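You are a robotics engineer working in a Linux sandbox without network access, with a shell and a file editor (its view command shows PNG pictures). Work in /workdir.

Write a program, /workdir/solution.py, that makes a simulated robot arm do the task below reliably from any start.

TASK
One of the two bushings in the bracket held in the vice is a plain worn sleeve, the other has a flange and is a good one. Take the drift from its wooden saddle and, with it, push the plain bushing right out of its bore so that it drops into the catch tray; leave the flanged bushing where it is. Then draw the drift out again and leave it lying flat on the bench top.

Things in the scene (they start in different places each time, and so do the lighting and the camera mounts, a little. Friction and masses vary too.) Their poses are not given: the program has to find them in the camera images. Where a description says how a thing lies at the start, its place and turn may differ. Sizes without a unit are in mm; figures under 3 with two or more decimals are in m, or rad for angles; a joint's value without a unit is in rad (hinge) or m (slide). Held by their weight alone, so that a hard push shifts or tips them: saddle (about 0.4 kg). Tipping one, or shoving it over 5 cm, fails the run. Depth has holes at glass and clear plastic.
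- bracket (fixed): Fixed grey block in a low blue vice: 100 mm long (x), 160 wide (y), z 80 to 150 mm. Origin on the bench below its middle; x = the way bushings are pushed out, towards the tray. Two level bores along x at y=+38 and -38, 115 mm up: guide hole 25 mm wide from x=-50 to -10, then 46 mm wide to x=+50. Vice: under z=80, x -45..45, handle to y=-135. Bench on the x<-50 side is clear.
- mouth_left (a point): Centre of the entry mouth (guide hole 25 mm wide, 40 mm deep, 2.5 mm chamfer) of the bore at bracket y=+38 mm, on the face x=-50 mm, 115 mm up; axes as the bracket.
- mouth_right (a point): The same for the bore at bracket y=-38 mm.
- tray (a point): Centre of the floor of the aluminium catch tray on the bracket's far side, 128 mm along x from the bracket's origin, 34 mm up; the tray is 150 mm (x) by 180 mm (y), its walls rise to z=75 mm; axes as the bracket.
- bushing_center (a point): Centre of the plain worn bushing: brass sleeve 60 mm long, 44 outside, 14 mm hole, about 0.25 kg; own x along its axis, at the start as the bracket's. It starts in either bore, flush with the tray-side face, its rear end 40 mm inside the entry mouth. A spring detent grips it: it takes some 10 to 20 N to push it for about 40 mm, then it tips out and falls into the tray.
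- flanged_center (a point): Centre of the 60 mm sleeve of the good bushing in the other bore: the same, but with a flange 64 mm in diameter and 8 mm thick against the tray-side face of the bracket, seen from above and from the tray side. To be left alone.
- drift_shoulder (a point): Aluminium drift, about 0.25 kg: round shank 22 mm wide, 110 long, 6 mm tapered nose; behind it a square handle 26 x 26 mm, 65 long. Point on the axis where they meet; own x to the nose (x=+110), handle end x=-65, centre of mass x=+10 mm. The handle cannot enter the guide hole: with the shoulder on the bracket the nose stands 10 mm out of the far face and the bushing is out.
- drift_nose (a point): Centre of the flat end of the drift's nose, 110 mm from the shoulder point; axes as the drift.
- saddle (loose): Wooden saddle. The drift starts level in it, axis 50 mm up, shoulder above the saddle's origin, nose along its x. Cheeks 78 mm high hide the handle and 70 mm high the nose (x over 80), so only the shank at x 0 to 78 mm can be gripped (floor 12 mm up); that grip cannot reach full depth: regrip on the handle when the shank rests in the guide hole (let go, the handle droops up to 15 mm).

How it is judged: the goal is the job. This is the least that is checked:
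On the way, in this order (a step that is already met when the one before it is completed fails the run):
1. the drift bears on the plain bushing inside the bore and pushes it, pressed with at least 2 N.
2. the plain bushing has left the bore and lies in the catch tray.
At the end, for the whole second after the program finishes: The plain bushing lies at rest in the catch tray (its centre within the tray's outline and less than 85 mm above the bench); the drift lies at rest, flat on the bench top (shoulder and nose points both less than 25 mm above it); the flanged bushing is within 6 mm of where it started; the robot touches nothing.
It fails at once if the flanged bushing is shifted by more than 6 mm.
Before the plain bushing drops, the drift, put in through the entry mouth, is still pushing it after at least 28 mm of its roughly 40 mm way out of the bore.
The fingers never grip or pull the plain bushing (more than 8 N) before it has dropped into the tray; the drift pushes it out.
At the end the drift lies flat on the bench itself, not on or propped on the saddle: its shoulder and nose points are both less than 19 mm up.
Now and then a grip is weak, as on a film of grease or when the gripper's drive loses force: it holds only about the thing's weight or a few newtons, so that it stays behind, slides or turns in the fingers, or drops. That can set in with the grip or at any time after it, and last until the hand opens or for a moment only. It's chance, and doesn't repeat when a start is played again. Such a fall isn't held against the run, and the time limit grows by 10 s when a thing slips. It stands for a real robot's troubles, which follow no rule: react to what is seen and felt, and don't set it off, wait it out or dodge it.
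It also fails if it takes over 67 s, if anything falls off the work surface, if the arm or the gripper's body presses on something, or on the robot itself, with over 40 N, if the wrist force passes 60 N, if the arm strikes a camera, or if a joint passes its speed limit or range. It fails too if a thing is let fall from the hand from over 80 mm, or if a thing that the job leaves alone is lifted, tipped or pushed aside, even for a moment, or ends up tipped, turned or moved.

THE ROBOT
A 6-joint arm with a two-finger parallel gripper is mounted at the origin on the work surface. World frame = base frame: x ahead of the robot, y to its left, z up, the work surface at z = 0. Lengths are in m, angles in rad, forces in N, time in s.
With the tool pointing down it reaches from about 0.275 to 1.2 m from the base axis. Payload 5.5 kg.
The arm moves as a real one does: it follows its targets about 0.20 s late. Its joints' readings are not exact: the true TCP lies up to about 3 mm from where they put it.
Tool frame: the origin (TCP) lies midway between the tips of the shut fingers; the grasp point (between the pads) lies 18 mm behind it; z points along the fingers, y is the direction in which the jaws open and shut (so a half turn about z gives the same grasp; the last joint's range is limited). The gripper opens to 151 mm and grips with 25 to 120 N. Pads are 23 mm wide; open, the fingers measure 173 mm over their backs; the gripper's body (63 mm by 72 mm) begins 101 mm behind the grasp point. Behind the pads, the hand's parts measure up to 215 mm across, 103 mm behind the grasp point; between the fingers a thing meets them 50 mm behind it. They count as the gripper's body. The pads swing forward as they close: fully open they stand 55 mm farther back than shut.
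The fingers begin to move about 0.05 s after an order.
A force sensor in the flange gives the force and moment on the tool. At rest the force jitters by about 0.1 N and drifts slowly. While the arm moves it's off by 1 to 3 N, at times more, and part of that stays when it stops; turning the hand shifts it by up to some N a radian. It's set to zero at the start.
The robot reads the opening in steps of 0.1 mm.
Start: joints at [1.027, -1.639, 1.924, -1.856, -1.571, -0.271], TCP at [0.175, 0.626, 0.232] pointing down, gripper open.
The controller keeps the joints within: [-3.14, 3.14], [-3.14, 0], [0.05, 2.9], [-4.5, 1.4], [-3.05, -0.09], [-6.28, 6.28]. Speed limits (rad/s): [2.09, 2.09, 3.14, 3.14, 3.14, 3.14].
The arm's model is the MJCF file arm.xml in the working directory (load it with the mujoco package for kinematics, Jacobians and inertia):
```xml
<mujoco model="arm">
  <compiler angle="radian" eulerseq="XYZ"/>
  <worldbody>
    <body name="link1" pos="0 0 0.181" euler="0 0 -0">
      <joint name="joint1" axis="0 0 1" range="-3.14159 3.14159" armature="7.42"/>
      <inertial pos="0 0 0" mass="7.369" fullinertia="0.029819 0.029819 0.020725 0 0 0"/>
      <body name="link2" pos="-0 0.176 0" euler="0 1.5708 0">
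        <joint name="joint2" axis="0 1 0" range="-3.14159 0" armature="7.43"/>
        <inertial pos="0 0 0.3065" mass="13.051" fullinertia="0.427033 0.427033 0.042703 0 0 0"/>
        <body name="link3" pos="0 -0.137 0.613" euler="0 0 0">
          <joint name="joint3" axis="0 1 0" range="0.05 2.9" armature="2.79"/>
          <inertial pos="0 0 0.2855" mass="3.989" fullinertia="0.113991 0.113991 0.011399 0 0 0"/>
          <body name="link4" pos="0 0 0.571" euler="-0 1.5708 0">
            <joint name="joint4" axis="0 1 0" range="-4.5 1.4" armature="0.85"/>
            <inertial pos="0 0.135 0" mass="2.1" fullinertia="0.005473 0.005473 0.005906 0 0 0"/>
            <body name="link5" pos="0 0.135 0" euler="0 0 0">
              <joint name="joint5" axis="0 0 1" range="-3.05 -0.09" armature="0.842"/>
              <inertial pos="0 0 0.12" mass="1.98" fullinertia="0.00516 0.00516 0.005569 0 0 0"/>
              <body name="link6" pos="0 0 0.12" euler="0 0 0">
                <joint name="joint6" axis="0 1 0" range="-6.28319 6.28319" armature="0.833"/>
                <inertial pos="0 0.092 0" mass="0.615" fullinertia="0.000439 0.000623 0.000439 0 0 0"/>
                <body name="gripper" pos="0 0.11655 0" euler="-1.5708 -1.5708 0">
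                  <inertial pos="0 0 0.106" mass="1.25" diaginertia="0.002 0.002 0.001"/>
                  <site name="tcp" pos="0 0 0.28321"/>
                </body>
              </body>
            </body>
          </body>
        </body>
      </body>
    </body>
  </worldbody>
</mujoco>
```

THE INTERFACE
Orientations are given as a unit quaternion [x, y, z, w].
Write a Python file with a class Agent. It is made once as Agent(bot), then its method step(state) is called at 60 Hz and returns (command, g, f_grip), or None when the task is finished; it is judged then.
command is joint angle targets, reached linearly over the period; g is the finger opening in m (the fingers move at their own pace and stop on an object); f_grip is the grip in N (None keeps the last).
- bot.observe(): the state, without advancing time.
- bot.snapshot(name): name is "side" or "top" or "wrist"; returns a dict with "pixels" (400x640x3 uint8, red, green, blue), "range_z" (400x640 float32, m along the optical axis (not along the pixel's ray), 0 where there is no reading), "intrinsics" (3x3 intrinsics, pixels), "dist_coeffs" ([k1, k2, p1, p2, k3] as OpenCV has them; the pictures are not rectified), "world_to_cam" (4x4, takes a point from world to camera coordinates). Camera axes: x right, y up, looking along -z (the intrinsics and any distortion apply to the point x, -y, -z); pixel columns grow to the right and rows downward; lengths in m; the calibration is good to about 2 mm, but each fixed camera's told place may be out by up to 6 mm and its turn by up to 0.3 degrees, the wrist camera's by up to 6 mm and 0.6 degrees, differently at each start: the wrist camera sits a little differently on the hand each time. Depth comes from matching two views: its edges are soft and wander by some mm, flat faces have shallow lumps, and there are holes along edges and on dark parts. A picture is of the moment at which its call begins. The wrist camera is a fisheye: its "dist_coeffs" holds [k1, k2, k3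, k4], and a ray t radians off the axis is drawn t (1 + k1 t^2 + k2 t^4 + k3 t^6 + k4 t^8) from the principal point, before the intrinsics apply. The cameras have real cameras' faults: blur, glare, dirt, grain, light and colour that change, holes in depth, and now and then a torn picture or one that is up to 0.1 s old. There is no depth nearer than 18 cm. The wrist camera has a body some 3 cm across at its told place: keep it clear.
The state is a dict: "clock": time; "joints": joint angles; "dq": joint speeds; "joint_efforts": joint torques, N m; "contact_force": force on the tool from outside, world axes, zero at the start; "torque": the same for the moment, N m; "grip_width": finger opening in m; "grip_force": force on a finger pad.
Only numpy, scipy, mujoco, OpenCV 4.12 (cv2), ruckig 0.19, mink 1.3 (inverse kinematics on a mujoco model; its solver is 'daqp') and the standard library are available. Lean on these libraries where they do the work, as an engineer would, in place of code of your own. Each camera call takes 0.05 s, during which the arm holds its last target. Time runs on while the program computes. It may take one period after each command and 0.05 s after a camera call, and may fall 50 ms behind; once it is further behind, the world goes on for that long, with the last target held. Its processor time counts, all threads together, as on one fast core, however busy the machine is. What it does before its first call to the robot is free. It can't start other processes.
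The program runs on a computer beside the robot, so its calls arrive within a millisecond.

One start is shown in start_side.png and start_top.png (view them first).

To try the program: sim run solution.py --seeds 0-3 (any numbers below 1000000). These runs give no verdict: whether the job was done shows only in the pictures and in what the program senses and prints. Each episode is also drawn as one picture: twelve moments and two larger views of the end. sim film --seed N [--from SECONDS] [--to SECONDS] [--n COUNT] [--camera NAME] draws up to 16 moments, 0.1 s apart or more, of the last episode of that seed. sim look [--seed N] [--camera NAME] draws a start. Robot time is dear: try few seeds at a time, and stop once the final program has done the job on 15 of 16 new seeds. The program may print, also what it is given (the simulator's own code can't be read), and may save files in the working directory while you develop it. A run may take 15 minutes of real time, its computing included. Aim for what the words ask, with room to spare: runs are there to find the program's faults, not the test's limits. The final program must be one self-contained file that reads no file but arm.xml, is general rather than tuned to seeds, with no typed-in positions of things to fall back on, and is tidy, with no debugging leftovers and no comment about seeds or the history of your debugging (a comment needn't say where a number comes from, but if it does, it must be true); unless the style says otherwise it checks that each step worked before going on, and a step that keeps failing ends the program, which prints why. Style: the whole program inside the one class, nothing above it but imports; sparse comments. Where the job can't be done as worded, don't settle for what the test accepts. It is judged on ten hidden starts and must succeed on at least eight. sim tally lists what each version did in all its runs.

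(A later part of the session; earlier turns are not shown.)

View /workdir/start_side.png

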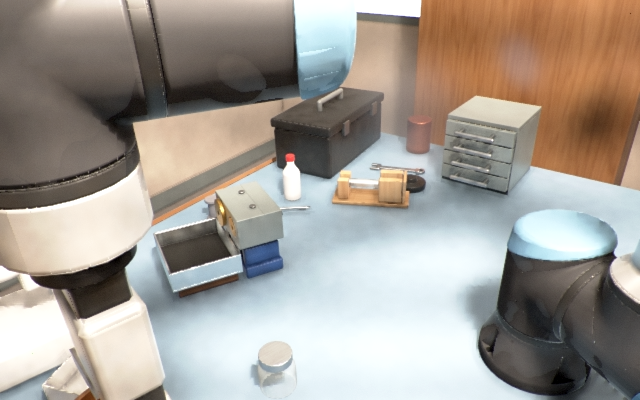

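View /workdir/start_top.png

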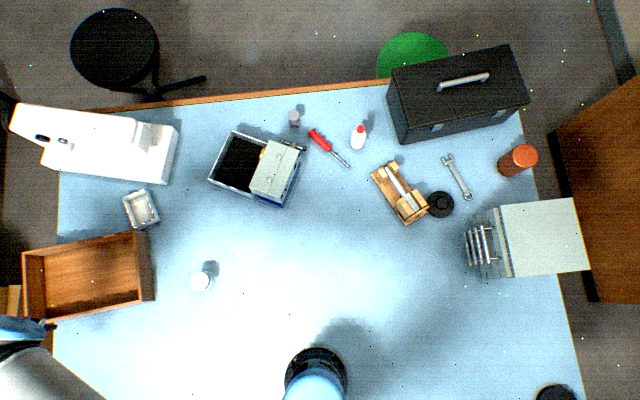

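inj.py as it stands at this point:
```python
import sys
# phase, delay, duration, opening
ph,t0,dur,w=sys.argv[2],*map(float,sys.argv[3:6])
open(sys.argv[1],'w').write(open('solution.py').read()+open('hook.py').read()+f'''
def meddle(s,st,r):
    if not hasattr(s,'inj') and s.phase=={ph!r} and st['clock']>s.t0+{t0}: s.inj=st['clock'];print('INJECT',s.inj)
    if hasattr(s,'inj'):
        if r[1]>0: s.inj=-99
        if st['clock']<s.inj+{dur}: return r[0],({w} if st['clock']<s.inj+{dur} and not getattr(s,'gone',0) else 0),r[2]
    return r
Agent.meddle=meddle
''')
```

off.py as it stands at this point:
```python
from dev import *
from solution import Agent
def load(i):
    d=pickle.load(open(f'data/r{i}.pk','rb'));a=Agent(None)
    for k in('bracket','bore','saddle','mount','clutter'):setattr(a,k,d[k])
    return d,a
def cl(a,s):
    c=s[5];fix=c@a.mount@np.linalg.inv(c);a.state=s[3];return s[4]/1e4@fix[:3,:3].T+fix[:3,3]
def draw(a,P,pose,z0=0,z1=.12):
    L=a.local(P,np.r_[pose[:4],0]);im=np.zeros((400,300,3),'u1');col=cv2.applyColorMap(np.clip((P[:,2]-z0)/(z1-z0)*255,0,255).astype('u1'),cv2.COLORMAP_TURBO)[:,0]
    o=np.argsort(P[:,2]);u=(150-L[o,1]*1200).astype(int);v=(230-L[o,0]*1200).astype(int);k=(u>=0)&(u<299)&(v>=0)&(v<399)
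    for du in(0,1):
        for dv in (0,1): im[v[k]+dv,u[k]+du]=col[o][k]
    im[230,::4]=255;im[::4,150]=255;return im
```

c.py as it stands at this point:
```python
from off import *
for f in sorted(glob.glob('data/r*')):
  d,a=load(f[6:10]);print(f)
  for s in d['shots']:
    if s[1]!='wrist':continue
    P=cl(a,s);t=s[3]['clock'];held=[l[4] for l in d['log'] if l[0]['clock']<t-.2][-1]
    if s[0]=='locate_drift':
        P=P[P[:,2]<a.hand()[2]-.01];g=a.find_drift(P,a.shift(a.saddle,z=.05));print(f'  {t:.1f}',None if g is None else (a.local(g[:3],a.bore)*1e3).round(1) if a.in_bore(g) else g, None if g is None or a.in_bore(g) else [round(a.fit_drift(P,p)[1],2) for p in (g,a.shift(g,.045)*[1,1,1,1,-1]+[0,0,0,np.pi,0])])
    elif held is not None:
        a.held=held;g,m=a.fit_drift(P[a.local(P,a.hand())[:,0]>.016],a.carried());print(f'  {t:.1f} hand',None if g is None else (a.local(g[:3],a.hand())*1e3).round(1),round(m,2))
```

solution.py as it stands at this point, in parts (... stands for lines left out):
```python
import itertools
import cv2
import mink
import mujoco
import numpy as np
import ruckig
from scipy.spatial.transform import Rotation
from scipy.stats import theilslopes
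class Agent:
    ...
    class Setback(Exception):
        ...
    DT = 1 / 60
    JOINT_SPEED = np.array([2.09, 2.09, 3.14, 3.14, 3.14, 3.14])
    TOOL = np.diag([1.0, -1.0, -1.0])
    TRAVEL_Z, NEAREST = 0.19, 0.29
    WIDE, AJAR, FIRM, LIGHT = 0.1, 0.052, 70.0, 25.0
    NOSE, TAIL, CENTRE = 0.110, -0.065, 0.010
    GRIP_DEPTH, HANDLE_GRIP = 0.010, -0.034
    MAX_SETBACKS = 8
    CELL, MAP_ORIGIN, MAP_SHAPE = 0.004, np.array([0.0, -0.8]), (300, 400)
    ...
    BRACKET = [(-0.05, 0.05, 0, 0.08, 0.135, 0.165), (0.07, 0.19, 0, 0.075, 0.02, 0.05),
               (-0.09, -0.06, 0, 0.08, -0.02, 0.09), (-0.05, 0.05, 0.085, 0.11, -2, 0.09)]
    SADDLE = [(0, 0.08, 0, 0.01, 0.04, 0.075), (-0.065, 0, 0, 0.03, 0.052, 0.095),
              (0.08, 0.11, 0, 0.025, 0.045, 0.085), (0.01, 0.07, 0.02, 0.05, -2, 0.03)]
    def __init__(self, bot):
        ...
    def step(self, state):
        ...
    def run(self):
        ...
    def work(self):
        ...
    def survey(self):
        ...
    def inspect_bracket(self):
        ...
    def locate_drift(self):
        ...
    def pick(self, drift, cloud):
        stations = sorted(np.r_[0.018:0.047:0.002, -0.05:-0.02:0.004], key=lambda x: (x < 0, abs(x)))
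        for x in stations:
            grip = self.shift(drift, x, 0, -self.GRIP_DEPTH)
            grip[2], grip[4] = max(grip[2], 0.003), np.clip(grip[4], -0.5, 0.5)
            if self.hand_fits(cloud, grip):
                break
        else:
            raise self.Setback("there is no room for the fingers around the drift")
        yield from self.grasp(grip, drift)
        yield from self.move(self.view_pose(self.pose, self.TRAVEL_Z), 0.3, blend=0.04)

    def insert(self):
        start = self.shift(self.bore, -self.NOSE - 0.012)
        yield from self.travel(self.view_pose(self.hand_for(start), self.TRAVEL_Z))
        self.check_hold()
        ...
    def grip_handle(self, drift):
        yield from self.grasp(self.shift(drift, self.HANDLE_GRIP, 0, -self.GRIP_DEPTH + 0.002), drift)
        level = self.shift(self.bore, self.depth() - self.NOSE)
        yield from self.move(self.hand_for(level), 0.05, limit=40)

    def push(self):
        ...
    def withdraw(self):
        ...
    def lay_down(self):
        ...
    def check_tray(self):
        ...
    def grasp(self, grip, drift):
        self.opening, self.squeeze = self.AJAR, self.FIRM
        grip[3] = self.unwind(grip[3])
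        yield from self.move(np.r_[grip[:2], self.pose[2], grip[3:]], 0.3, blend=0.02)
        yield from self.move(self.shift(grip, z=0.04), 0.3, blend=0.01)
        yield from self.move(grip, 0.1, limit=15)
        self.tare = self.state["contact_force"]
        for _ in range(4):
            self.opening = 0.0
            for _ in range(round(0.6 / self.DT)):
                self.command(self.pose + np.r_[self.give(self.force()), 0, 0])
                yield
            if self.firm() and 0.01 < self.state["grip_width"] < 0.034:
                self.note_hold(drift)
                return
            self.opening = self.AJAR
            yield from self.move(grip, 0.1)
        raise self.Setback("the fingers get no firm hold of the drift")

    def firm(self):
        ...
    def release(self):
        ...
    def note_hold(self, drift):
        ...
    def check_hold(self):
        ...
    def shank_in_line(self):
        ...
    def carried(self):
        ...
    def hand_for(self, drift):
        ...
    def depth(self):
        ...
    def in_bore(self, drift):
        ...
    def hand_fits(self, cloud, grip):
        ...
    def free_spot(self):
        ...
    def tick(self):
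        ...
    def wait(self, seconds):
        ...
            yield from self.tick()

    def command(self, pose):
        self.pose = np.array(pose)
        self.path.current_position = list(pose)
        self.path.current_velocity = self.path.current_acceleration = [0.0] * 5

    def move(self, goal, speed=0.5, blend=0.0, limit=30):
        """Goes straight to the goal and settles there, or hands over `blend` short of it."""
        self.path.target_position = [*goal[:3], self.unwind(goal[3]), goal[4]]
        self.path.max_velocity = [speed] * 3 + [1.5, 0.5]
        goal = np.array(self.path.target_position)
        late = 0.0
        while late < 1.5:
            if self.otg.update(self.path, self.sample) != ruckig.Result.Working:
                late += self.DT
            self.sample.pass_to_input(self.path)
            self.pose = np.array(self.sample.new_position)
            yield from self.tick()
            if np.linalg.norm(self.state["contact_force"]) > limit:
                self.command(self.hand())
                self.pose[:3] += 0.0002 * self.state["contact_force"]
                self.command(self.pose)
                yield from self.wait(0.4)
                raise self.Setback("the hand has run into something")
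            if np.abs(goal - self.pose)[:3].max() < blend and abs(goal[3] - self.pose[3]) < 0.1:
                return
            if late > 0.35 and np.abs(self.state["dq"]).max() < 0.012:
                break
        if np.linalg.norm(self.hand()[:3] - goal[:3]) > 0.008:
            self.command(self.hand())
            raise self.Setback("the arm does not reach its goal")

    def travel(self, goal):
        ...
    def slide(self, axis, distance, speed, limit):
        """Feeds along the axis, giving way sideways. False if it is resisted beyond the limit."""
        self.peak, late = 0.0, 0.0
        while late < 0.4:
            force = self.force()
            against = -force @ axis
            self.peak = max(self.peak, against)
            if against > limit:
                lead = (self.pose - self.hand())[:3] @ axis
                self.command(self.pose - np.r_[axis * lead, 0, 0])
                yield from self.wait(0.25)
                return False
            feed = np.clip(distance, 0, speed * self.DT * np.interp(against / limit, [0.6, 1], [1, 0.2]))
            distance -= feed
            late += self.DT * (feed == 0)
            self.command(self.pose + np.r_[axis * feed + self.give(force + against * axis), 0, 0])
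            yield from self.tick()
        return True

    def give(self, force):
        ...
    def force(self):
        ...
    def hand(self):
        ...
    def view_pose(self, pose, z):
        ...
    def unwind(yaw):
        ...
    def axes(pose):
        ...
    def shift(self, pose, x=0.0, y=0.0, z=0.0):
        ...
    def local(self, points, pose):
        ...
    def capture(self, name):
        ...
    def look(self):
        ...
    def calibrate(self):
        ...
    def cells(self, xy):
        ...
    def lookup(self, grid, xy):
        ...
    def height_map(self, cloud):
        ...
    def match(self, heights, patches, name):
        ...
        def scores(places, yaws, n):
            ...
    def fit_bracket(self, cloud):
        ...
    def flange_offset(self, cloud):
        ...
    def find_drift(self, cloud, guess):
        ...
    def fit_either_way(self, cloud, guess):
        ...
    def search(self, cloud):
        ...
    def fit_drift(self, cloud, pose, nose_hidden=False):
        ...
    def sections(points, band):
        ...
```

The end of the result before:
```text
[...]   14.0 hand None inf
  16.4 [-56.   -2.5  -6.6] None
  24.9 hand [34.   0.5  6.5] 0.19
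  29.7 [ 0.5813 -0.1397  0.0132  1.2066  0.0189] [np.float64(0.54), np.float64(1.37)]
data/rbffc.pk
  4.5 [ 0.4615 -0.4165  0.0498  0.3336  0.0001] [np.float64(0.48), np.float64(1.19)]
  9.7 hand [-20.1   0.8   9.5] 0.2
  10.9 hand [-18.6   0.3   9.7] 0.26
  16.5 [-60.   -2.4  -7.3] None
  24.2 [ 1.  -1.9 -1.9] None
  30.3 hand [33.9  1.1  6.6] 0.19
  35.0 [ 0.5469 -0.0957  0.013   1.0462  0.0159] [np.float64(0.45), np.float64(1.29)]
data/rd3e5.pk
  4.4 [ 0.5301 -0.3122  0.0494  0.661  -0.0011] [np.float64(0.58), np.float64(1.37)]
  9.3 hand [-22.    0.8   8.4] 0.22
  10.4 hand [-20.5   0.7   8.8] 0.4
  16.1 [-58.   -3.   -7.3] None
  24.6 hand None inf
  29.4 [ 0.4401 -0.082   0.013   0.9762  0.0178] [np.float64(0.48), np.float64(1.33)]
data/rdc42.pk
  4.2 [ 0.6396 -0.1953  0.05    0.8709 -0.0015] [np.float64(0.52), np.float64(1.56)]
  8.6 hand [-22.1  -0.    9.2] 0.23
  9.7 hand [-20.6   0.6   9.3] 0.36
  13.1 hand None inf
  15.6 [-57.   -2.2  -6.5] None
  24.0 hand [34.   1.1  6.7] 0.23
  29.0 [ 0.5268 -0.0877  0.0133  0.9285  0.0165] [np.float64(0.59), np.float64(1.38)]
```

```bash
cd /workdir; rm data/r* data/g* data/e*; python inj.py i1.py insert 0.05 0.4 0.03; python inj.py i2.py insert 3.1 0.4 0.03;  python inj.py i3.py insert 0.3 0.8 0.02185; python inj.py i4.py withdraw 1.95 0.4 0.034
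for k in 1 2 3 4; do sim run i$k.py --seeds 2$k > o$k.txt & done; wait; cat o[1-4].txt
```

```text
seed 21: ran (38.45 s, 0.47 s of it while the program computed)
  peaks (forces smoothed over 0.04 s; joint_speed as a share of its limit): {'wrist_N': 18.53, 'joint_speed': 0.63}
  printed:
    id 5ae1
    0.1 inspect_bracket
       bracket [0.5203 0.0313 0.     0.9383 0.    ] flange -0.038 mount [ 0.0005 -0.0038 -0.0011]
    2.7 locate_drift
       found [ 0.4461 -0.2153  0.0503  0.1586 -0.0013] [-0.1928 -0.1239 -0.0647]
    4.2 pick
       held [-0.0184  0.      0.0091  0.      0.0008] w 0.0163
    7.5 insert
    INJECT 7.5833
    8.2 s: the drift has slipped out of the fingers
    8.2 locate_drift
       found [ 0.4456 -0.2178  0.0505  0.1764 -0.0014] [-0.1951 -0.125  -0.0645]
       found [ 0.4475 -0.2172  0.0504  0.1747 -0.0015] [-0.1935 -0.1262 -0.0646]
    11.1 pick
       held [-0.0183  0.      0.0091  0.      0.0007] w 0.0163
    14.4 insert
       held [-0.0183  0.      0.0092  0.      0.0019] w 0.0162
       held [-0.0183  0.      0.0094  0.      0.0026] w 0.0162
       slide 0.0460 True peak 1.1 side [1.1 0.9] depth 0.0338 nose [ 0.0002 -0.0002]
       slide 0.0182 True peak 5.9 side [0.8 0.8] depth 0.0517 nose [ 0.0002 -0.0003]
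       slide 0.0020 True peak 0.2 side [0.8 0.5] depth 0.0502 nose [ 0.0002 -0.0002]
    20.8 locate_drift
       found [ 0.4265 -0.0363  0.1086  0.9677 -0.0949] [-0.06   -0.0023 -0.0064]
    22.3 grip_handle
       held [ 0.034   0.      0.0077  0.     -0.0001] w 0.0221
    25.2 push
       slide 0.0555 True peak 5.7 side [1.6 1.7] depth 0.1048 nose [-0. -0.]
       slide 0.0120 False peak 8.3 side [1.2 2.7] depth 0.1078 nose [-0.0001 -0.0002]
    28.3 withdraw
       slide 0.0578 True peak 2.0 side [0.9 1.3] depth 0.0505 nose [-0.0001  0.    ]
       slide 0.0685 True peak 2.6 side [1.2 2.6] depth -0.0180 nose [ 0.0002 -0.0002]
       held [0.034  0.     0.0069 0.     0.0036] w 0.0221
    30.8 lay_down
    34.0 locate_drift
       found [ 0.3566 -0.0916  0.0135  0.93    0.0192] [-0.1459  0.0214 -0.1015]
    35.6 check_tray
    Done: the plain bushing is in the tray, the drift flat on the bench.
seed 21 drawn, picture: /workdir/pics/film_24_21.png
1 run
seed 22: ran (39.78 s, 0.37 s of it while the program computed)
  peaks (forces smoothed over 0.04 s; joint_speed as a share of its limit): {'wrist_N': 17.94, 'joint_speed': 0.61}
  printed:
    id 19e7
    0.1 inspect_bracket
       bracket [0.491  0.135  0.     1.2942 0.    ] flange 0.038 mount [-0.0005  0.      0.0031]
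    2.5 locate_drift
       found [ 0.532  -0.3101  0.0499  0.7233 -0.0003] [-0.367  -0.1229 -0.0651]
    4.4 pick
       held [-0.02    0.      0.0091  0.      0.0001] w 0.0163
    7.7 insert
       held [-0.02    0.      0.0095  0.      0.0029] w 0.0162
       held [-0.02    0.      0.0094  0.      0.0013] w 0.0162
    INJECT 10.7917
    11.4 s: the drift has slipped out of the fingers
    11.4 locate_drift
       found [ 0.4838 -0.0311  0.0131  1.2709  0.0167] [-0.1118 -0.0004 -0.1019]
    12.9 pick
       held [-0.0179  0.      0.0089  0.     -0.0001] w 0.0163
    16.4 insert
       held [-0.0179  0.      0.0107  0.      0.1126] w 0.016
       held [-0.0179  0.      0.0108  0.      0.1133] w 0.016
       slide 0.0460 True peak 0.8 side [1.2 0.9] depth 0.0338 nose [ 0.0002 -0.0001]
       slide 0.0182 True peak 6.3 side [0.7 0.9] depth 0.0517 nose [ 0.0001 -0.0002]
       slide 0.0020 True peak 0.1 side [0.5 0.5] depth 0.0502 nose [ 0.0002 -0.0001]
    22.0 locate_drift
       found [ 0.4978  0.0208  0.1085  1.2915 -0.0918] [-0.058   0.0003 -0.0065]
    23.5 grip_handle
       held [ 0.034   0.      0.0078  0.     -0.0001] w 0.0222
    26.4 push
       slide 0.0534 True peak 6.3 side [1.1 3.8] depth 0.1047 nose [-0.0002  0.0002]
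       slide 0.0120 False peak 8.1 side [3.  5.7] depth 0.1095 nose [-0.0003  0.0002]
    29.6 withdraw
       slide 0.0595 True peak 3.0 side [1.3 5.3] depth 0.0505 nose [ 0.0002 -0.0003]
       slide 0.0685 True peak 2.3 side [1.6 5.4] depth -0.0180 nose [ 0.0002 -0.0008]
       held [ 0.034  0.     0.006  0.    -0.027] w 0.0216
    32.2 lay_down
    35.3 locate_drift
       found [ 0.4731 -0.0761  0.0132  1.2995  0.018 ] [-0.158  -0.0023 -0.1018]
    36.8 check_tray
    Done: the plain bushing is in the tray, the drift flat on the bench.
seed 22 drawn, picture: /workdir/pics/film_23_22.png
1 run
seed 23: ran (41.69 s, 0.56 s of it while the program computed)
  peaks (forces smoothed over 0.04 s; joint_speed as a share of its limit): {'wrist_N': 20.09, 'joint_speed': 0.59}
  printed:
    id a628
    0.1 inspect_bracket
       bracket [0.5368 0.1419 0.     0.9507 0.    ] flange 0.038 mount [-0.0001 -0.0001 -0.0037]
    2.5 locate_drift
       found [ 0.5479 -0.2735  0.0499  0.501  -0.0006] [-0.2817 -0.2125 -0.0651]
    4.3 pick
       held [-0.0222  0.      0.0091  0.      0.0004] w 0.0163
    7.6 insert
    INJECT 7.9
    8.9 s: the drift has slipped out of the fingers
    8.9 locate_drift
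       found [ 0.4599 -0.0157  0.0133  2.5307  0.0187] [-0.123   0.009  -0.1017]
       found [ 0.4629 -0.0149  0.013   2.5297  0.0218] [-0.1206  0.007  -0.102 ]
    12.2 pick
       held [-0.0174  0.      0.0087  0.     -0.0012] w 0.0163
    15.7 insert
       held [-0.0174  0.      0.0057  0.      0.0024] w 0.015
       held [-0.0174  0.      0.0056  0.      0.0008] w 0.015
       slide 0.0461 True peak 0.8 side [0.8 1.3] depth 0.0338 nose [ 0.0002 -0.0001]
       slide 0.0182 True peak 6.4 side [0.8 0.9] depth 0.0516 nose [ 0.0003 -0.0003]
       slide 0.0020 True peak 0.4 side [0.6 0.5] depth 0.0502 nose [ 0.0002 -0.0001]
    22.7 locate_drift
       found [ 0.5072  0.0304  0.1083  0.97   -0.0914] [-0.058  -0.0027 -0.0067]
    24.2 grip_handle
       held [ 0.034   0.      0.0078  0.     -0.    ] w 0.0222
    28.1 push
       slide 0.0535 True peak 7.1 side [1.2 3.1] depth 0.1048 nose [ 0.0001 -0.0001]
       slide 0.0120 False peak 8.0 side [0.8 3. ] depth 0.1100 nose [ 0.     -0.0002]
    31.3 withdraw
       slide 0.0600 True peak 1.7 side [1.1 1.3] depth 0.0502 nose [-0. -0.]
       slide 0.0682 True peak 2.0 side [1.9 3. ] depth -0.0181 nose [ 0.0002 -0.0003]
       held [0.032  0.     0.004  0.     0.0422] w 0.022
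    33.9 lay_down
    37.2 locate_drift
       found [ 0.4483 -0.0528  0.0135  0.9438  0.0169] [-0.16   -0.0031 -0.1015]
    38.8 check_tray
    Done: the plain bushing is in the tray, the drift flat on the bench.
seed 23 drawn, picture: /workdir/pics/film_25_23.png
1 run
seed 24: ran (29.19 s, 0.46 s of it while the program computed)
  peaks (forces smoothed over 0.04 s; joint_speed as a share of its limit): {'wrist_N': 17.48, 'joint_speed': 0.68}
  printed:
    id f2a7
    0.1 inspect_bracket
       bracket [0.5597 0.089  0.     1.1728 0.    ] flange 0.038 mount [ 0.004  -0.0063  0.0002]
    2.6 locate_drift
       found [ 0.3815 -0.2093  0.0503  0.4652  0.0007] [-0.294   0.0866 -0.0647]
    4.2 pick
       held [-0.0222  0.      0.0091  0.      0.0003] w 0.0164
    7.5 insert
       held [-0.0222  0.      0.0088  0.      0.0019] w 0.0162
       held [-0.0222  0.      0.0089  0.      0.0022] w 0.0162
       slide 0.0460 True peak 1.2 side [0.9 1. ] depth 0.0338 nose [ 0.0002 -0.0002]
       slide 0.0182 True peak 5.9 side [0.9 0.8] depth 0.0517 nose [ 0.0001 -0.0002]
       slide 0.0020 True peak 0.0 side [0.7 0.5] depth 0.0502 nose [ 0.0002 -0.0002]
    13.8 locate_drift
       found [ 0.5539 -0.0258  0.1081  1.1848 -0.0906] [-0.058  -0.0011 -0.0069]
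    15.3 grip_handle
       held [ 0.034   0.      0.0077  0.     -0.0001] w 0.0222
    18.2 push
       slide 0.0534 True peak 5.2 side [0.9 3.1] depth 0.1048 nose [ 0.0002 -0.0002]
       slide 0.0120 False peak 9.3 side [0.8 2. ] depth 0.1078 nose [ 0.0001 -0.0003]
    21.2 withdraw
       slide 0.0578 True peak 1.2 side [1.3 1.2] depth 0.0505 nose [ 0. -0.]
    INJECT 23.1917
       slide 0.0685 True peak 1.8 side [1.5 2.4] depth -0.0180 nose [-0.  0.]
    23.8 s: the drift has turned in the fingers
    23.8 lay_down
    23.8 s: the drift has slipped out of the fingers
    23.8 locate_drift
       found [ 0.5734 -0.1147  0.0129  1.2238  0.0183] [-0.1324 -0.0536 -0.1021]
       found [ 0.5743 -0.1139  0.0128  1.2201  0.0185] [-0.1314 -0.0541 -0.1022]
    26.2 check_tray
    Done: the plain bushing is in the tray, the drift flat on the bench.
seed 24 drawn, picture: /workdir/pics/film_22_24.png
1 run
```

```bash
cd /workdir; cat > c.py <<'E'
from off import *
for i,t0,t1 in(('19e7',14.9,18),('a628',14.2,18),('19e7',29,32.3)):
  d,a=load(i);print(i)
  for st,p,h,t,held in [l for l in d['log'] if t0<l[0]['clock']<t1][::6]:
    a.state=st;print(f"{st['clock']:.2f} {h} z {a.hand()[2]:.4f}",((st['contact_force'])@a.axes(a.hand())).round(1),(st['torque']@a.axes(a.hand())).round(2),round(st['grip_force'],1),st['grip_width'])
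E
python c.py
```

```text
19e7
14.91 pick z 0.0052 [-0.3  0.7 -0.2] [ 0.   -0.06  0.01] 0.0 0.051948
15.01 pick z 0.0038 [ 0.1  0.4 -0.2] [-0.   -0.06  0.01] 0.0 0.051948
15.11 pick z 0.0033 [0.1 0.2 0.3] [ 0.01 -0.06  0.02] 0.0 0.051948
15.21 pick z 0.0031 [-0.3 -0.2  0.3] [-0.   -0.06 -0.  ] 0.0 0.045621
15.31 pick z 0.0031 [-0.2 -0.   0.1] [-0.   -0.06 -0.  ] 0.0 0.029748
15.41 pick z 0.0036 [-0.5 -0.2 14.8] [ 0.3  -0.07  0.02] 71.2 0.016428
15.51 pick z 0.0038 [-0.  -0.6  8.3] [-0.34 -0.06  0.01] 71.3 0.016428
15.61 pick z 0.0039 [-0.3 -0.9  5.7] [-0.54  0.01  0.01] 71.4 0.016317
15.71 pick z 0.0039 [-0.7 -0.8  4.3] [-0.45  0.02  0.02] 71.5 0.016317
15.81 pick z 0.0039 [-0.7 -0.9  3.3] [-0.4  -0.01  0.02] 71.6 0.016317
15.91 pick z 0.0045 [-0.   0.  -3.4] [ 0.03 -0.09  0.03] 71.9 0.016206
16.01 pick z 0.0101 [ 0.3  0.4 -4.6] [-0.  -0.1 -0. ] 71.9 0.016206
16.11 pick z 0.0251 [-1.   0.9 -3.7] [-0.01 -0.08  0.01] 71.9 0.016206
16.21 pick z 0.0483 [-1.1 -0.3 -4. ] [-0.02 -0.07  0.02] 72.0 0.016206
16.31 pick z 0.0755 [ -5.   -1.1 -11.2] [-0.24  2.29 -0.04] 72.4 0.016095
16.41 insert z 0.1047 [ 0.8 -0.8 -2.9] [-0.35 -0.08 -0.01] 73.5 0.016095
16.51 insert z 0.1336 [-8.9  1.2 -2.8] [0.19 3.08 0.07] 74.1 0.015984
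16.61 insert z 0.1597 [ 1.5  0.9 -0.3] [-0.02 -0.14  0.  ] 74.3 0.015984
16.71 insert z 0.1768 [0.2 0.7 0.4] [-0.03  0.05  0.  ] 74.3 0.015984
16.81 insert z 0.1849 [ 0.3 -0.1 -1. ] [ 0.01  0.05 -0.  ] 74.3 0.015984
16.91 insert z 0.1880 [ 0.   0.3 -2.3] [-0.01  0.02 -0.01] 74.3 0.015984
17.01 insert z 0.1891 [-0.6  0.6 -2.1] [0.   0.01 0.01] 74.3 0.015984
17.26 insert z 0.1897 [-0.1  0.4 -2.6] [-0.02 -0.01  0.  ] 74.3 0.015984
17.36 insert z 0.1896 [ 0.4  0.2 -2.5] [-0.01 -0.03 -0.  ] 74.3 0.015984
17.46 insert z 0.1870 [ 0.   0.7 -1.3] [-0.   -0.06 -0.  ] 74.3 0.015984
17.56 insert z 0.1770 [ 0.4 -0.3 -0.2] [ 0.01 -0.03  0.01] 74.4 0.015984
17.66 insert z 0.1592 [-0.2 -1.8 -1.4] [-0.    0.13  0.01] 74.3 0.015984
17.76 insert z 0.1381 [-0.9 -1.7 -2.1] [-0.01  0.3   0.  ] 74.3 0.015984
17.86 insert z 0.1211 [-1.2  0.  -3.2] [0.   0.45 0.02] 74.3 0.015984
17.96 insert z 0.1121 [-0.7  0.7 -2.7] [0.01 0.47 0.01] 74.3 0.015984
a628
14.21 pick z 0.0072 [ 5.4  0.1 -0.5] [ 0.   -0.04 -0.19] 0.0 0.051948
14.31 pick z 0.0046 [ 5.4 -0.4 -0.3] [ 0.01 -0.04 -0.19] 0.0 0.051948
14.41 pick z 0.0036 [ 5.5 -0.5 -0. ] [ 0.01 -0.04 -0.19] 0.0 0.051948
14.51 pick z 0.0032 [ 5.3 -0.4  0.2] [ 0.02 -0.04 -0.19] 0.0 0.051948
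14.61 pick z 0.0031 [ 5.6 -0.5  0.1] [ 0.02 -0.03 -0.18] 0.0 0.040404
14.71 pick z 0.0030 [ 5.3 -0.6  0.2] [ 0.02 -0.04 -0.18] 0.0 0.02442
14.81 pick z 0.0038 [ 6.4 -0.9 12.2] [-0.01 -0.46 -0.19] 71.3 0.016428
14.91 pick z 0.0039 [ 3.2 -1.3  6.1] [-0.24  0.68 -0.17] 71.4 0.016428
15.01 pick z 0.0039 [ 3.6 -0.8  4.6] [-0.13  0.56 -0.18] 71.5 0.016428
15.11 pick z 0.0039 [ 3.8 -0.6  3.6] [-0.08  0.48 -0.17] 71.5 0.016317
15.21 pick z 0.0040 [ 3.9 -0.7  1.3] [-0.05  0.31 -0.18] 71.7 0.016317
15.31 pick z 0.0055 [ 5.1 -0.8 -2.9] [-0.02  0.07 -0.18] 69.5 0.016206
15.41 pick z 0.0140 [ 6.5 -0.  -4.3] [ 0.01 -0.11 -0.19] 77.8 0.014985
15.51 pick z 0.0321 [ 6.3 -0.7 -3.7] [-0.   -0.06 -0.19] 77.8 0.014985
15.61 pick z 0.0571 [ 6.   0.1 -3.9] [-0.02 -0.04 -0.19] 77.8 0.014985
15.71 pick z 0.0852 [ 6.6  0.  -2.9] [ 0.01 -0.01 -0.19] 77.8 0.014985
15.81 insert z 0.1145 [ 6.8 -1.1 -3. ] [-0.01 -0.03 -0.21] 77.8 0.014985
15.91 insert z 0.1432 [ 5.7 -0.6 -0.8] [ 0.02 -0.03 -0.19] 77.8 0.014985
16.01 insert z 0.1665 [ 5.4 -0.5 -1.2] [ 0.02 -0.01 -0.18] 77.8 0.014985
16.11 insert z 0.1802 [ 4.5  0.1 -1.5] [ 0.   -0.01 -0.18] 77.8 0.014985
16.21 insert z 0.1862 [ 5.1 -0.3 -2.6] [ 0.   -0.   -0.17] 77.8 0.014985
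16.31 insert z 0.1884 [ 4.6 -0.2 -3.7] [-0.03 -0.01 -0.15] 77.8 0.014985
16.41 insert z 0.1893 [ 4.2  1.  -3. ] [-0.   -0.   -0.14] 77.8 0.014985
16.51 insert z 0.1896 [ 2.9  1.2 -3.5] [-0.01  0.01 -0.1 ] 77.8 0.014985
16.61 insert z 0.1897 [ 3.1  1.  -2.6] [-0.02 -0.   -0.09] 77.8 0.014985
16.71 insert z 0.1897 [ 2.7  1.3 -3.5] [-0.03 -0.   -0.07] 77.8 0.014985
16.81 insert z 0.1897 [ 1.8 -0.6 -2.9] [-0.02 -0.01 -0.04] 77.8 0.014985
16.91 insert z 0.1898 [ 0.8  0.9 -2.6] [-0.02 -0.01 -0.02] 77.8 0.014985
17.01 insert z 0.1898 [ 0.1  0.4 -3.1] [-0.02 -0.02 -0.01] 77.8 0.014985
17.11 insert z 0.1897 [-1.3  0.3 -2.2] [-0.02 -0.02  0.01] 77.8 0.014985
17.21 insert z 0.1897 [-1.2 -0.1 -2.8] [-0.02 -0.01  0.01] 77.8 0.014985
17.31 insert z 0.1897 [-0.8 -0.4 -3.3] [-0.02 -0.05  0.03] 77.8 0.014985
17.41 insert z 0.1898 [-1.2 -1.2 -2.7] [-0.05 -0.04  0.04] 77.8 0.014985
17.51 insert z 0.1897 [-1.  -0.8 -2.8] [-0.02 -0.03  0.03] 77.8 0.014985
17.61 insert z 0.1897 [-1.  -1.  -2.7] [-0.01 -0.02  0.05] 77.8 0.014985
17.71 insert z 0.1897 [-1.3 -0.8 -2.8] [-0.02 -0.04  0.03] 77.8 0.014985
17.96 insert z 0.1897 [-1.4 -0.5 -2.9] [-0.02 -0.03  0.04] 77.8 0.014985
19e7
29.01 push z 0.1074 [-1.3  0.1  3.3] [0.12 0.33 0.02] 76.8 0.021645
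29.11 push z 0.1074 [-1.6  0.8  3.4] [0.19 0.34 0.03] 76.8 0.021645
29.21 push z 0.1074 [-1.8  0.9  3.6] [0.23 0.38 0.04] 76.9 0.021645
29.31 push z 0.1075 [-6.5  1.6  5.2] [0.67 2.22 0.06] 77.2 0.021645
29.41 push z 0.1076 [-12.9   3.4   7.9] [1.31 4.63 0.07] 77.5 0.021645
29.51 push z 0.1075 [-8.6  2.1  5.6] [0.76 2.91 0.05] 77.3 0.021645
29.61 withdraw z 0.1075 [-5.5  1.4  4.4] [0.47 1.84 0.02] 77.2 0.021645
29.71 withdraw z 0.1075 [1.2 0.3 2.5] [ 0.11 -0.55  0.03] 77.0 0.021645
29.81 withdraw z 0.1074 [1.1 0.6 1.6] [ 0.01 -0.38  0.01] 76.8 0.021645
29.91 withdraw z 0.1073 [ 0.7 -0.2  0.1] [-0.01 -0.22 -0.01] 76.6 0.021645
30.01 withdraw z 0.1072 [ 0.6  0.5 -1. ] [-0.01 -0.09  0.  ] 76.5 0.021645
30.11 withdraw z 0.1071 [-0.1  0.1 -1.3] [-0.    0.   -0.01] 76.4 0.021645
30.21 withdraw z 0.1071 [-0.3  0.2 -1.6] [-0.01  0.09  0.  ] 76.3 0.021645
30.31 withdraw z 0.1070 [-0.1 -0.1 -2.8] [-0.02  0.1   0.  ] 76.3 0.021645
30.41 withdraw z 0.1070 [-0.6  0.2 -2. ] [-0.01  0.22 -0.01] 76.3 0.021645
30.51 withdraw z 0.1070 [-0.6 -0.1 -2.2] [-0.    0.21  0.  ] 76.3 0.021645
30.61 withdraw z 0.1070 [-0.5 -0.1 -2.5] [-0.    0.15  0.01] 76.3 0.021645
30.71 withdraw z 0.1069 [ 0.1  0.  -1.9] [0.   0.1  0.01] 76.3 0.021645
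30.81 withdraw z 0.1069 [ 0.3  0.4 -1.8] [-0.    0.03  0.  ] 76.3 0.021645
30.91 withdraw z 0.1069 [ 0.7  0.5 -2.3] [-0.02 -0.04  0.01] 76.3 0.021645
31.01 withdraw z 0.1068 [ 0.1  0.5 -2.3] [-0.01  0.03 -0.  ] 76.3 0.021645
31.11 withdraw z 0.1068 [-0.5 -0.7 -1.9] [-0.01  0.06  0.01] 76.3 0.021645
31.21 withdraw z 0.1068 [-0.2  0.3 -2.4] [-0.    0.07 -0.  ] 76.3 0.021645
31.31 withdraw z 0.1067 [ 0.4 -0.3 -1.9] [0.01 0.08 0.  ] 76.3 0.021645
31.41 withdraw z 0.1067 [ 0.  -0.5 -2. ] [-0.01  0.1   0.  ] 76.3 0.021645
31.51 withdraw z 0.1067 [-0.4 -0.7 -2. ] [-0.    0.09  0.01] 76.3 0.021645
31.61 withdraw z 0.1066 [ 0.4 -0.4 -2.2] [-0.    0.09 -0.01] 76.3 0.021645
31.71 withdraw z 0.1066 [-1.1  0.1 -2. ] [-0.01  0.25  0.01] 76.3 0.021645
31.81 withdraw z 0.1066 [-0.9  0.2 -2.3] [-0.02  0.21  0.  ] 76.3 0.021645
31.91 withdraw z 0.1065 [-0.3  0.4 -2.6] [-0.01  0.15  0.02] 76.3 0.021645
32.01 withdraw z 0.1065 [-0.3  0.2 -2.2] [-0.01  0.11  0.01] 76.3 0.021645
32.26 lay_down z 0.1064 [ 0.   0.5 -2.4] [0.   0.1  0.01] 76.3 0.021645
```

```bash
cd /workdir; python - <<'E'
s=open('solution.py').read()
def rep(a,b):
    global s
    assert s.count(a)==1,a
    s=s.replace(a,b)
rep("""        yield from self.grasp(grip, drift)
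        yield from self.move(self.view_pose""","""        yield from self.grasp(grip, drift)
        # A drift that fell against the vice lies under the bracket's overhang.
        ends = self.local(np.array([self.shift(drift, x)[:3] for x in (self.TAIL, self.NOSE)]), self.bracket)
        tucked = [x + 0.075 for x, y, _ in ends if -0.075 < x < -0.03 and abs(y) < 0.1]
        if tucked:
            yield from self.move(self.pose + np.r_[self.axes(self.bracket) @ [-max(tucked), 0, 0.015], 0, 0], 0.1)
        yield from self.move(self.view_pose""")
rep("max(grip[2], 0.003)","max(grip[2], 0.002)")
rep("blend=0.0, limit=30)","blend=0.0, limit=25)")
rep("0.1, limit=15)","0.1, limit=12)")
rep("0.05, limit=40)","0.05, limit=35)")
rep("""        late = 0.0
        while late < 1.5:""","""        before, late = self.state["contact_force"], 0.0
        while late < 1.5:""")
rep("""            if np.linalg.norm(self.state["contact_force"]) > limit:
                self.command(self.hand())
                self.pose[:3] += 0.0002 * self.state["contact_force"]
                self.command(self.pose)
""","""            bump = self.state["contact_force"] - before
            if np.linalg.norm(bump) > limit:
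                self.command(self.hand() + np.r_[0.0002 * bump, 0, 0])
""")
open('solution.py','w').write(s)
E
python inj.py i2.py insert 3.1 0.4 0.03;  python inj.py i3.py insert 0.6 0.9 0.0217
cat >> i3.py <<'E'
def hf(s,c,g):
    return Base.hand_fits(s,c,g) and (hasattr(s,'inj') or s.local(g[:3],s.expected)[0]>.043)
Agent.hand_fits=hf
E
sim run i2.py --seeds 22 > o2.txt & sim run i3.py --seeds 33 > o3.txt; wait; cat o[23].txt
```

```text
seed 22: ran (42.68 s, 0.45 s of it while the program computed)
  peaks (forces smoothed over 0.04 s; joint_speed as a share of its limit): {'wrist_N': 18.33, 'joint_speed': 0.61}
  printed:
    id b4dd
    0.1 inspect_bracket
       bracket [0.4906 0.135  0.     1.2905 0.    ] flange 0.038 mount [-0.0006  0.0001  0.0031]
    2.5 locate_drift
       found [ 0.5326 -0.3092  0.05    0.7194  0.0005] [-0.3653 -0.1253 -0.065 ]
    4.4 pick
       held [-0.02    0.      0.0091  0.      0.0001] w 0.0163
    7.7 insert
       held [-0.02    0.      0.0093  0.      0.0004] w 0.0162
       held [-0.02    0.      0.0096  0.      0.0033] w 0.0162
    INJECT 10.775
    11.4 s: the drift has slipped out of the fingers
    11.4 locate_drift
       found [ 0.4891 -0.0247  0.0132  1.7126  0.0162] [-0.1039 -0.0047 -0.1018]
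       found [ 0.4895 -0.0237  0.0131  1.7105  0.0173] [-0.1028 -0.0048 -0.1019]
    14.3 pick
       held [-0.0177  0.      0.0091  0.     -0.0006] w 0.0164
    18.6 insert
       held [-0.0177  0.      0.0097  0.      0.0052] w 0.0163
       held [-0.0177  0.      0.0098  0.      0.0062] w 0.0163
       slide 0.0460 True peak 1.1 side [0.9 0.7] depth 0.0338 nose [ 0.0002 -0.0002]
       slide 0.0182 True peak 6.9 side [0.5 0.6] depth 0.0517 nose [ 0.0001 -0.0002]
       slide 0.0020 True peak 0.0 side [0.5 0.3] depth 0.0502 nose [ 0.0002 -0.0002]
    24.8 locate_drift
       found [ 0.4988  0.0192  0.1084  1.316  -0.0895] [-0.059  -0.0019 -0.0066]
    26.2 grip_handle
       held [ 0.034   0.      0.0077  0.     -0.0001] w 0.0221
    29.2 push
       slide 0.0544 True peak 6.3 side [1. 2.] depth 0.1048 nose [ 0.0001 -0.0001]
       slide 0.0120 False peak 9.2 side [1.3 1.5] depth 0.1091 nose [ 0.     -0.0002]
    32.3 withdraw
       slide 0.0591 True peak 1.5 side [0.9 1.1] depth 0.0505 nose [-0. -0.]
       slide 0.0685 True peak 1.9 side [1.  1.5] depth -0.0180 nose [ 0.0002 -0.0002]
       held [0.034  0.     0.0069 0.     0.0043] w 0.0221
    34.9 lay_down
    38.1 locate_drift
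       found [ 0.4721 -0.076   0.0133  1.2841  0.0189] [-0.1579 -0.0026 -0.1017]
    39.7 check_tray
    Done: the plain bushing is in the tray, the drift flat on the bench.
seed 22 drawn, picture: /workdir/pics/film_26_22.png
1 run
seed 33: stopped at 11.40 s: the force at the wrist passed 60 N (11.4 s, 0.23 s of it while the program computed)
  peaks (forces smoothed over 0.04 s; joint_speed as a share of its limit): {'wrist_N': 63.91, 'joint_speed': 0.6}
  printed:
    id 35fc
    0.1 inspect_bracket
       bracket [0.5655 0.0573 0.     1.0219 0.    ] flange 0.038 mount [-0.0005 -0.0067 -0.0023]
    2.6 locate_drift
       found [ 0.4877 -0.3314  0.0495  0.8233 -0.0001] [-0.3222 -0.0984 -0.0655]
    4.4 pick
       held [-0.044   0.      0.0091  0.     -0.0001] w 0.0164
    7.7 insert
    INJECT 8.35
    9.3 s: the drift has turned in the fingers
    9.3 lay_down
seed 33 drawn, picture: /workdir/pics/film_27_33.png
1 run
```

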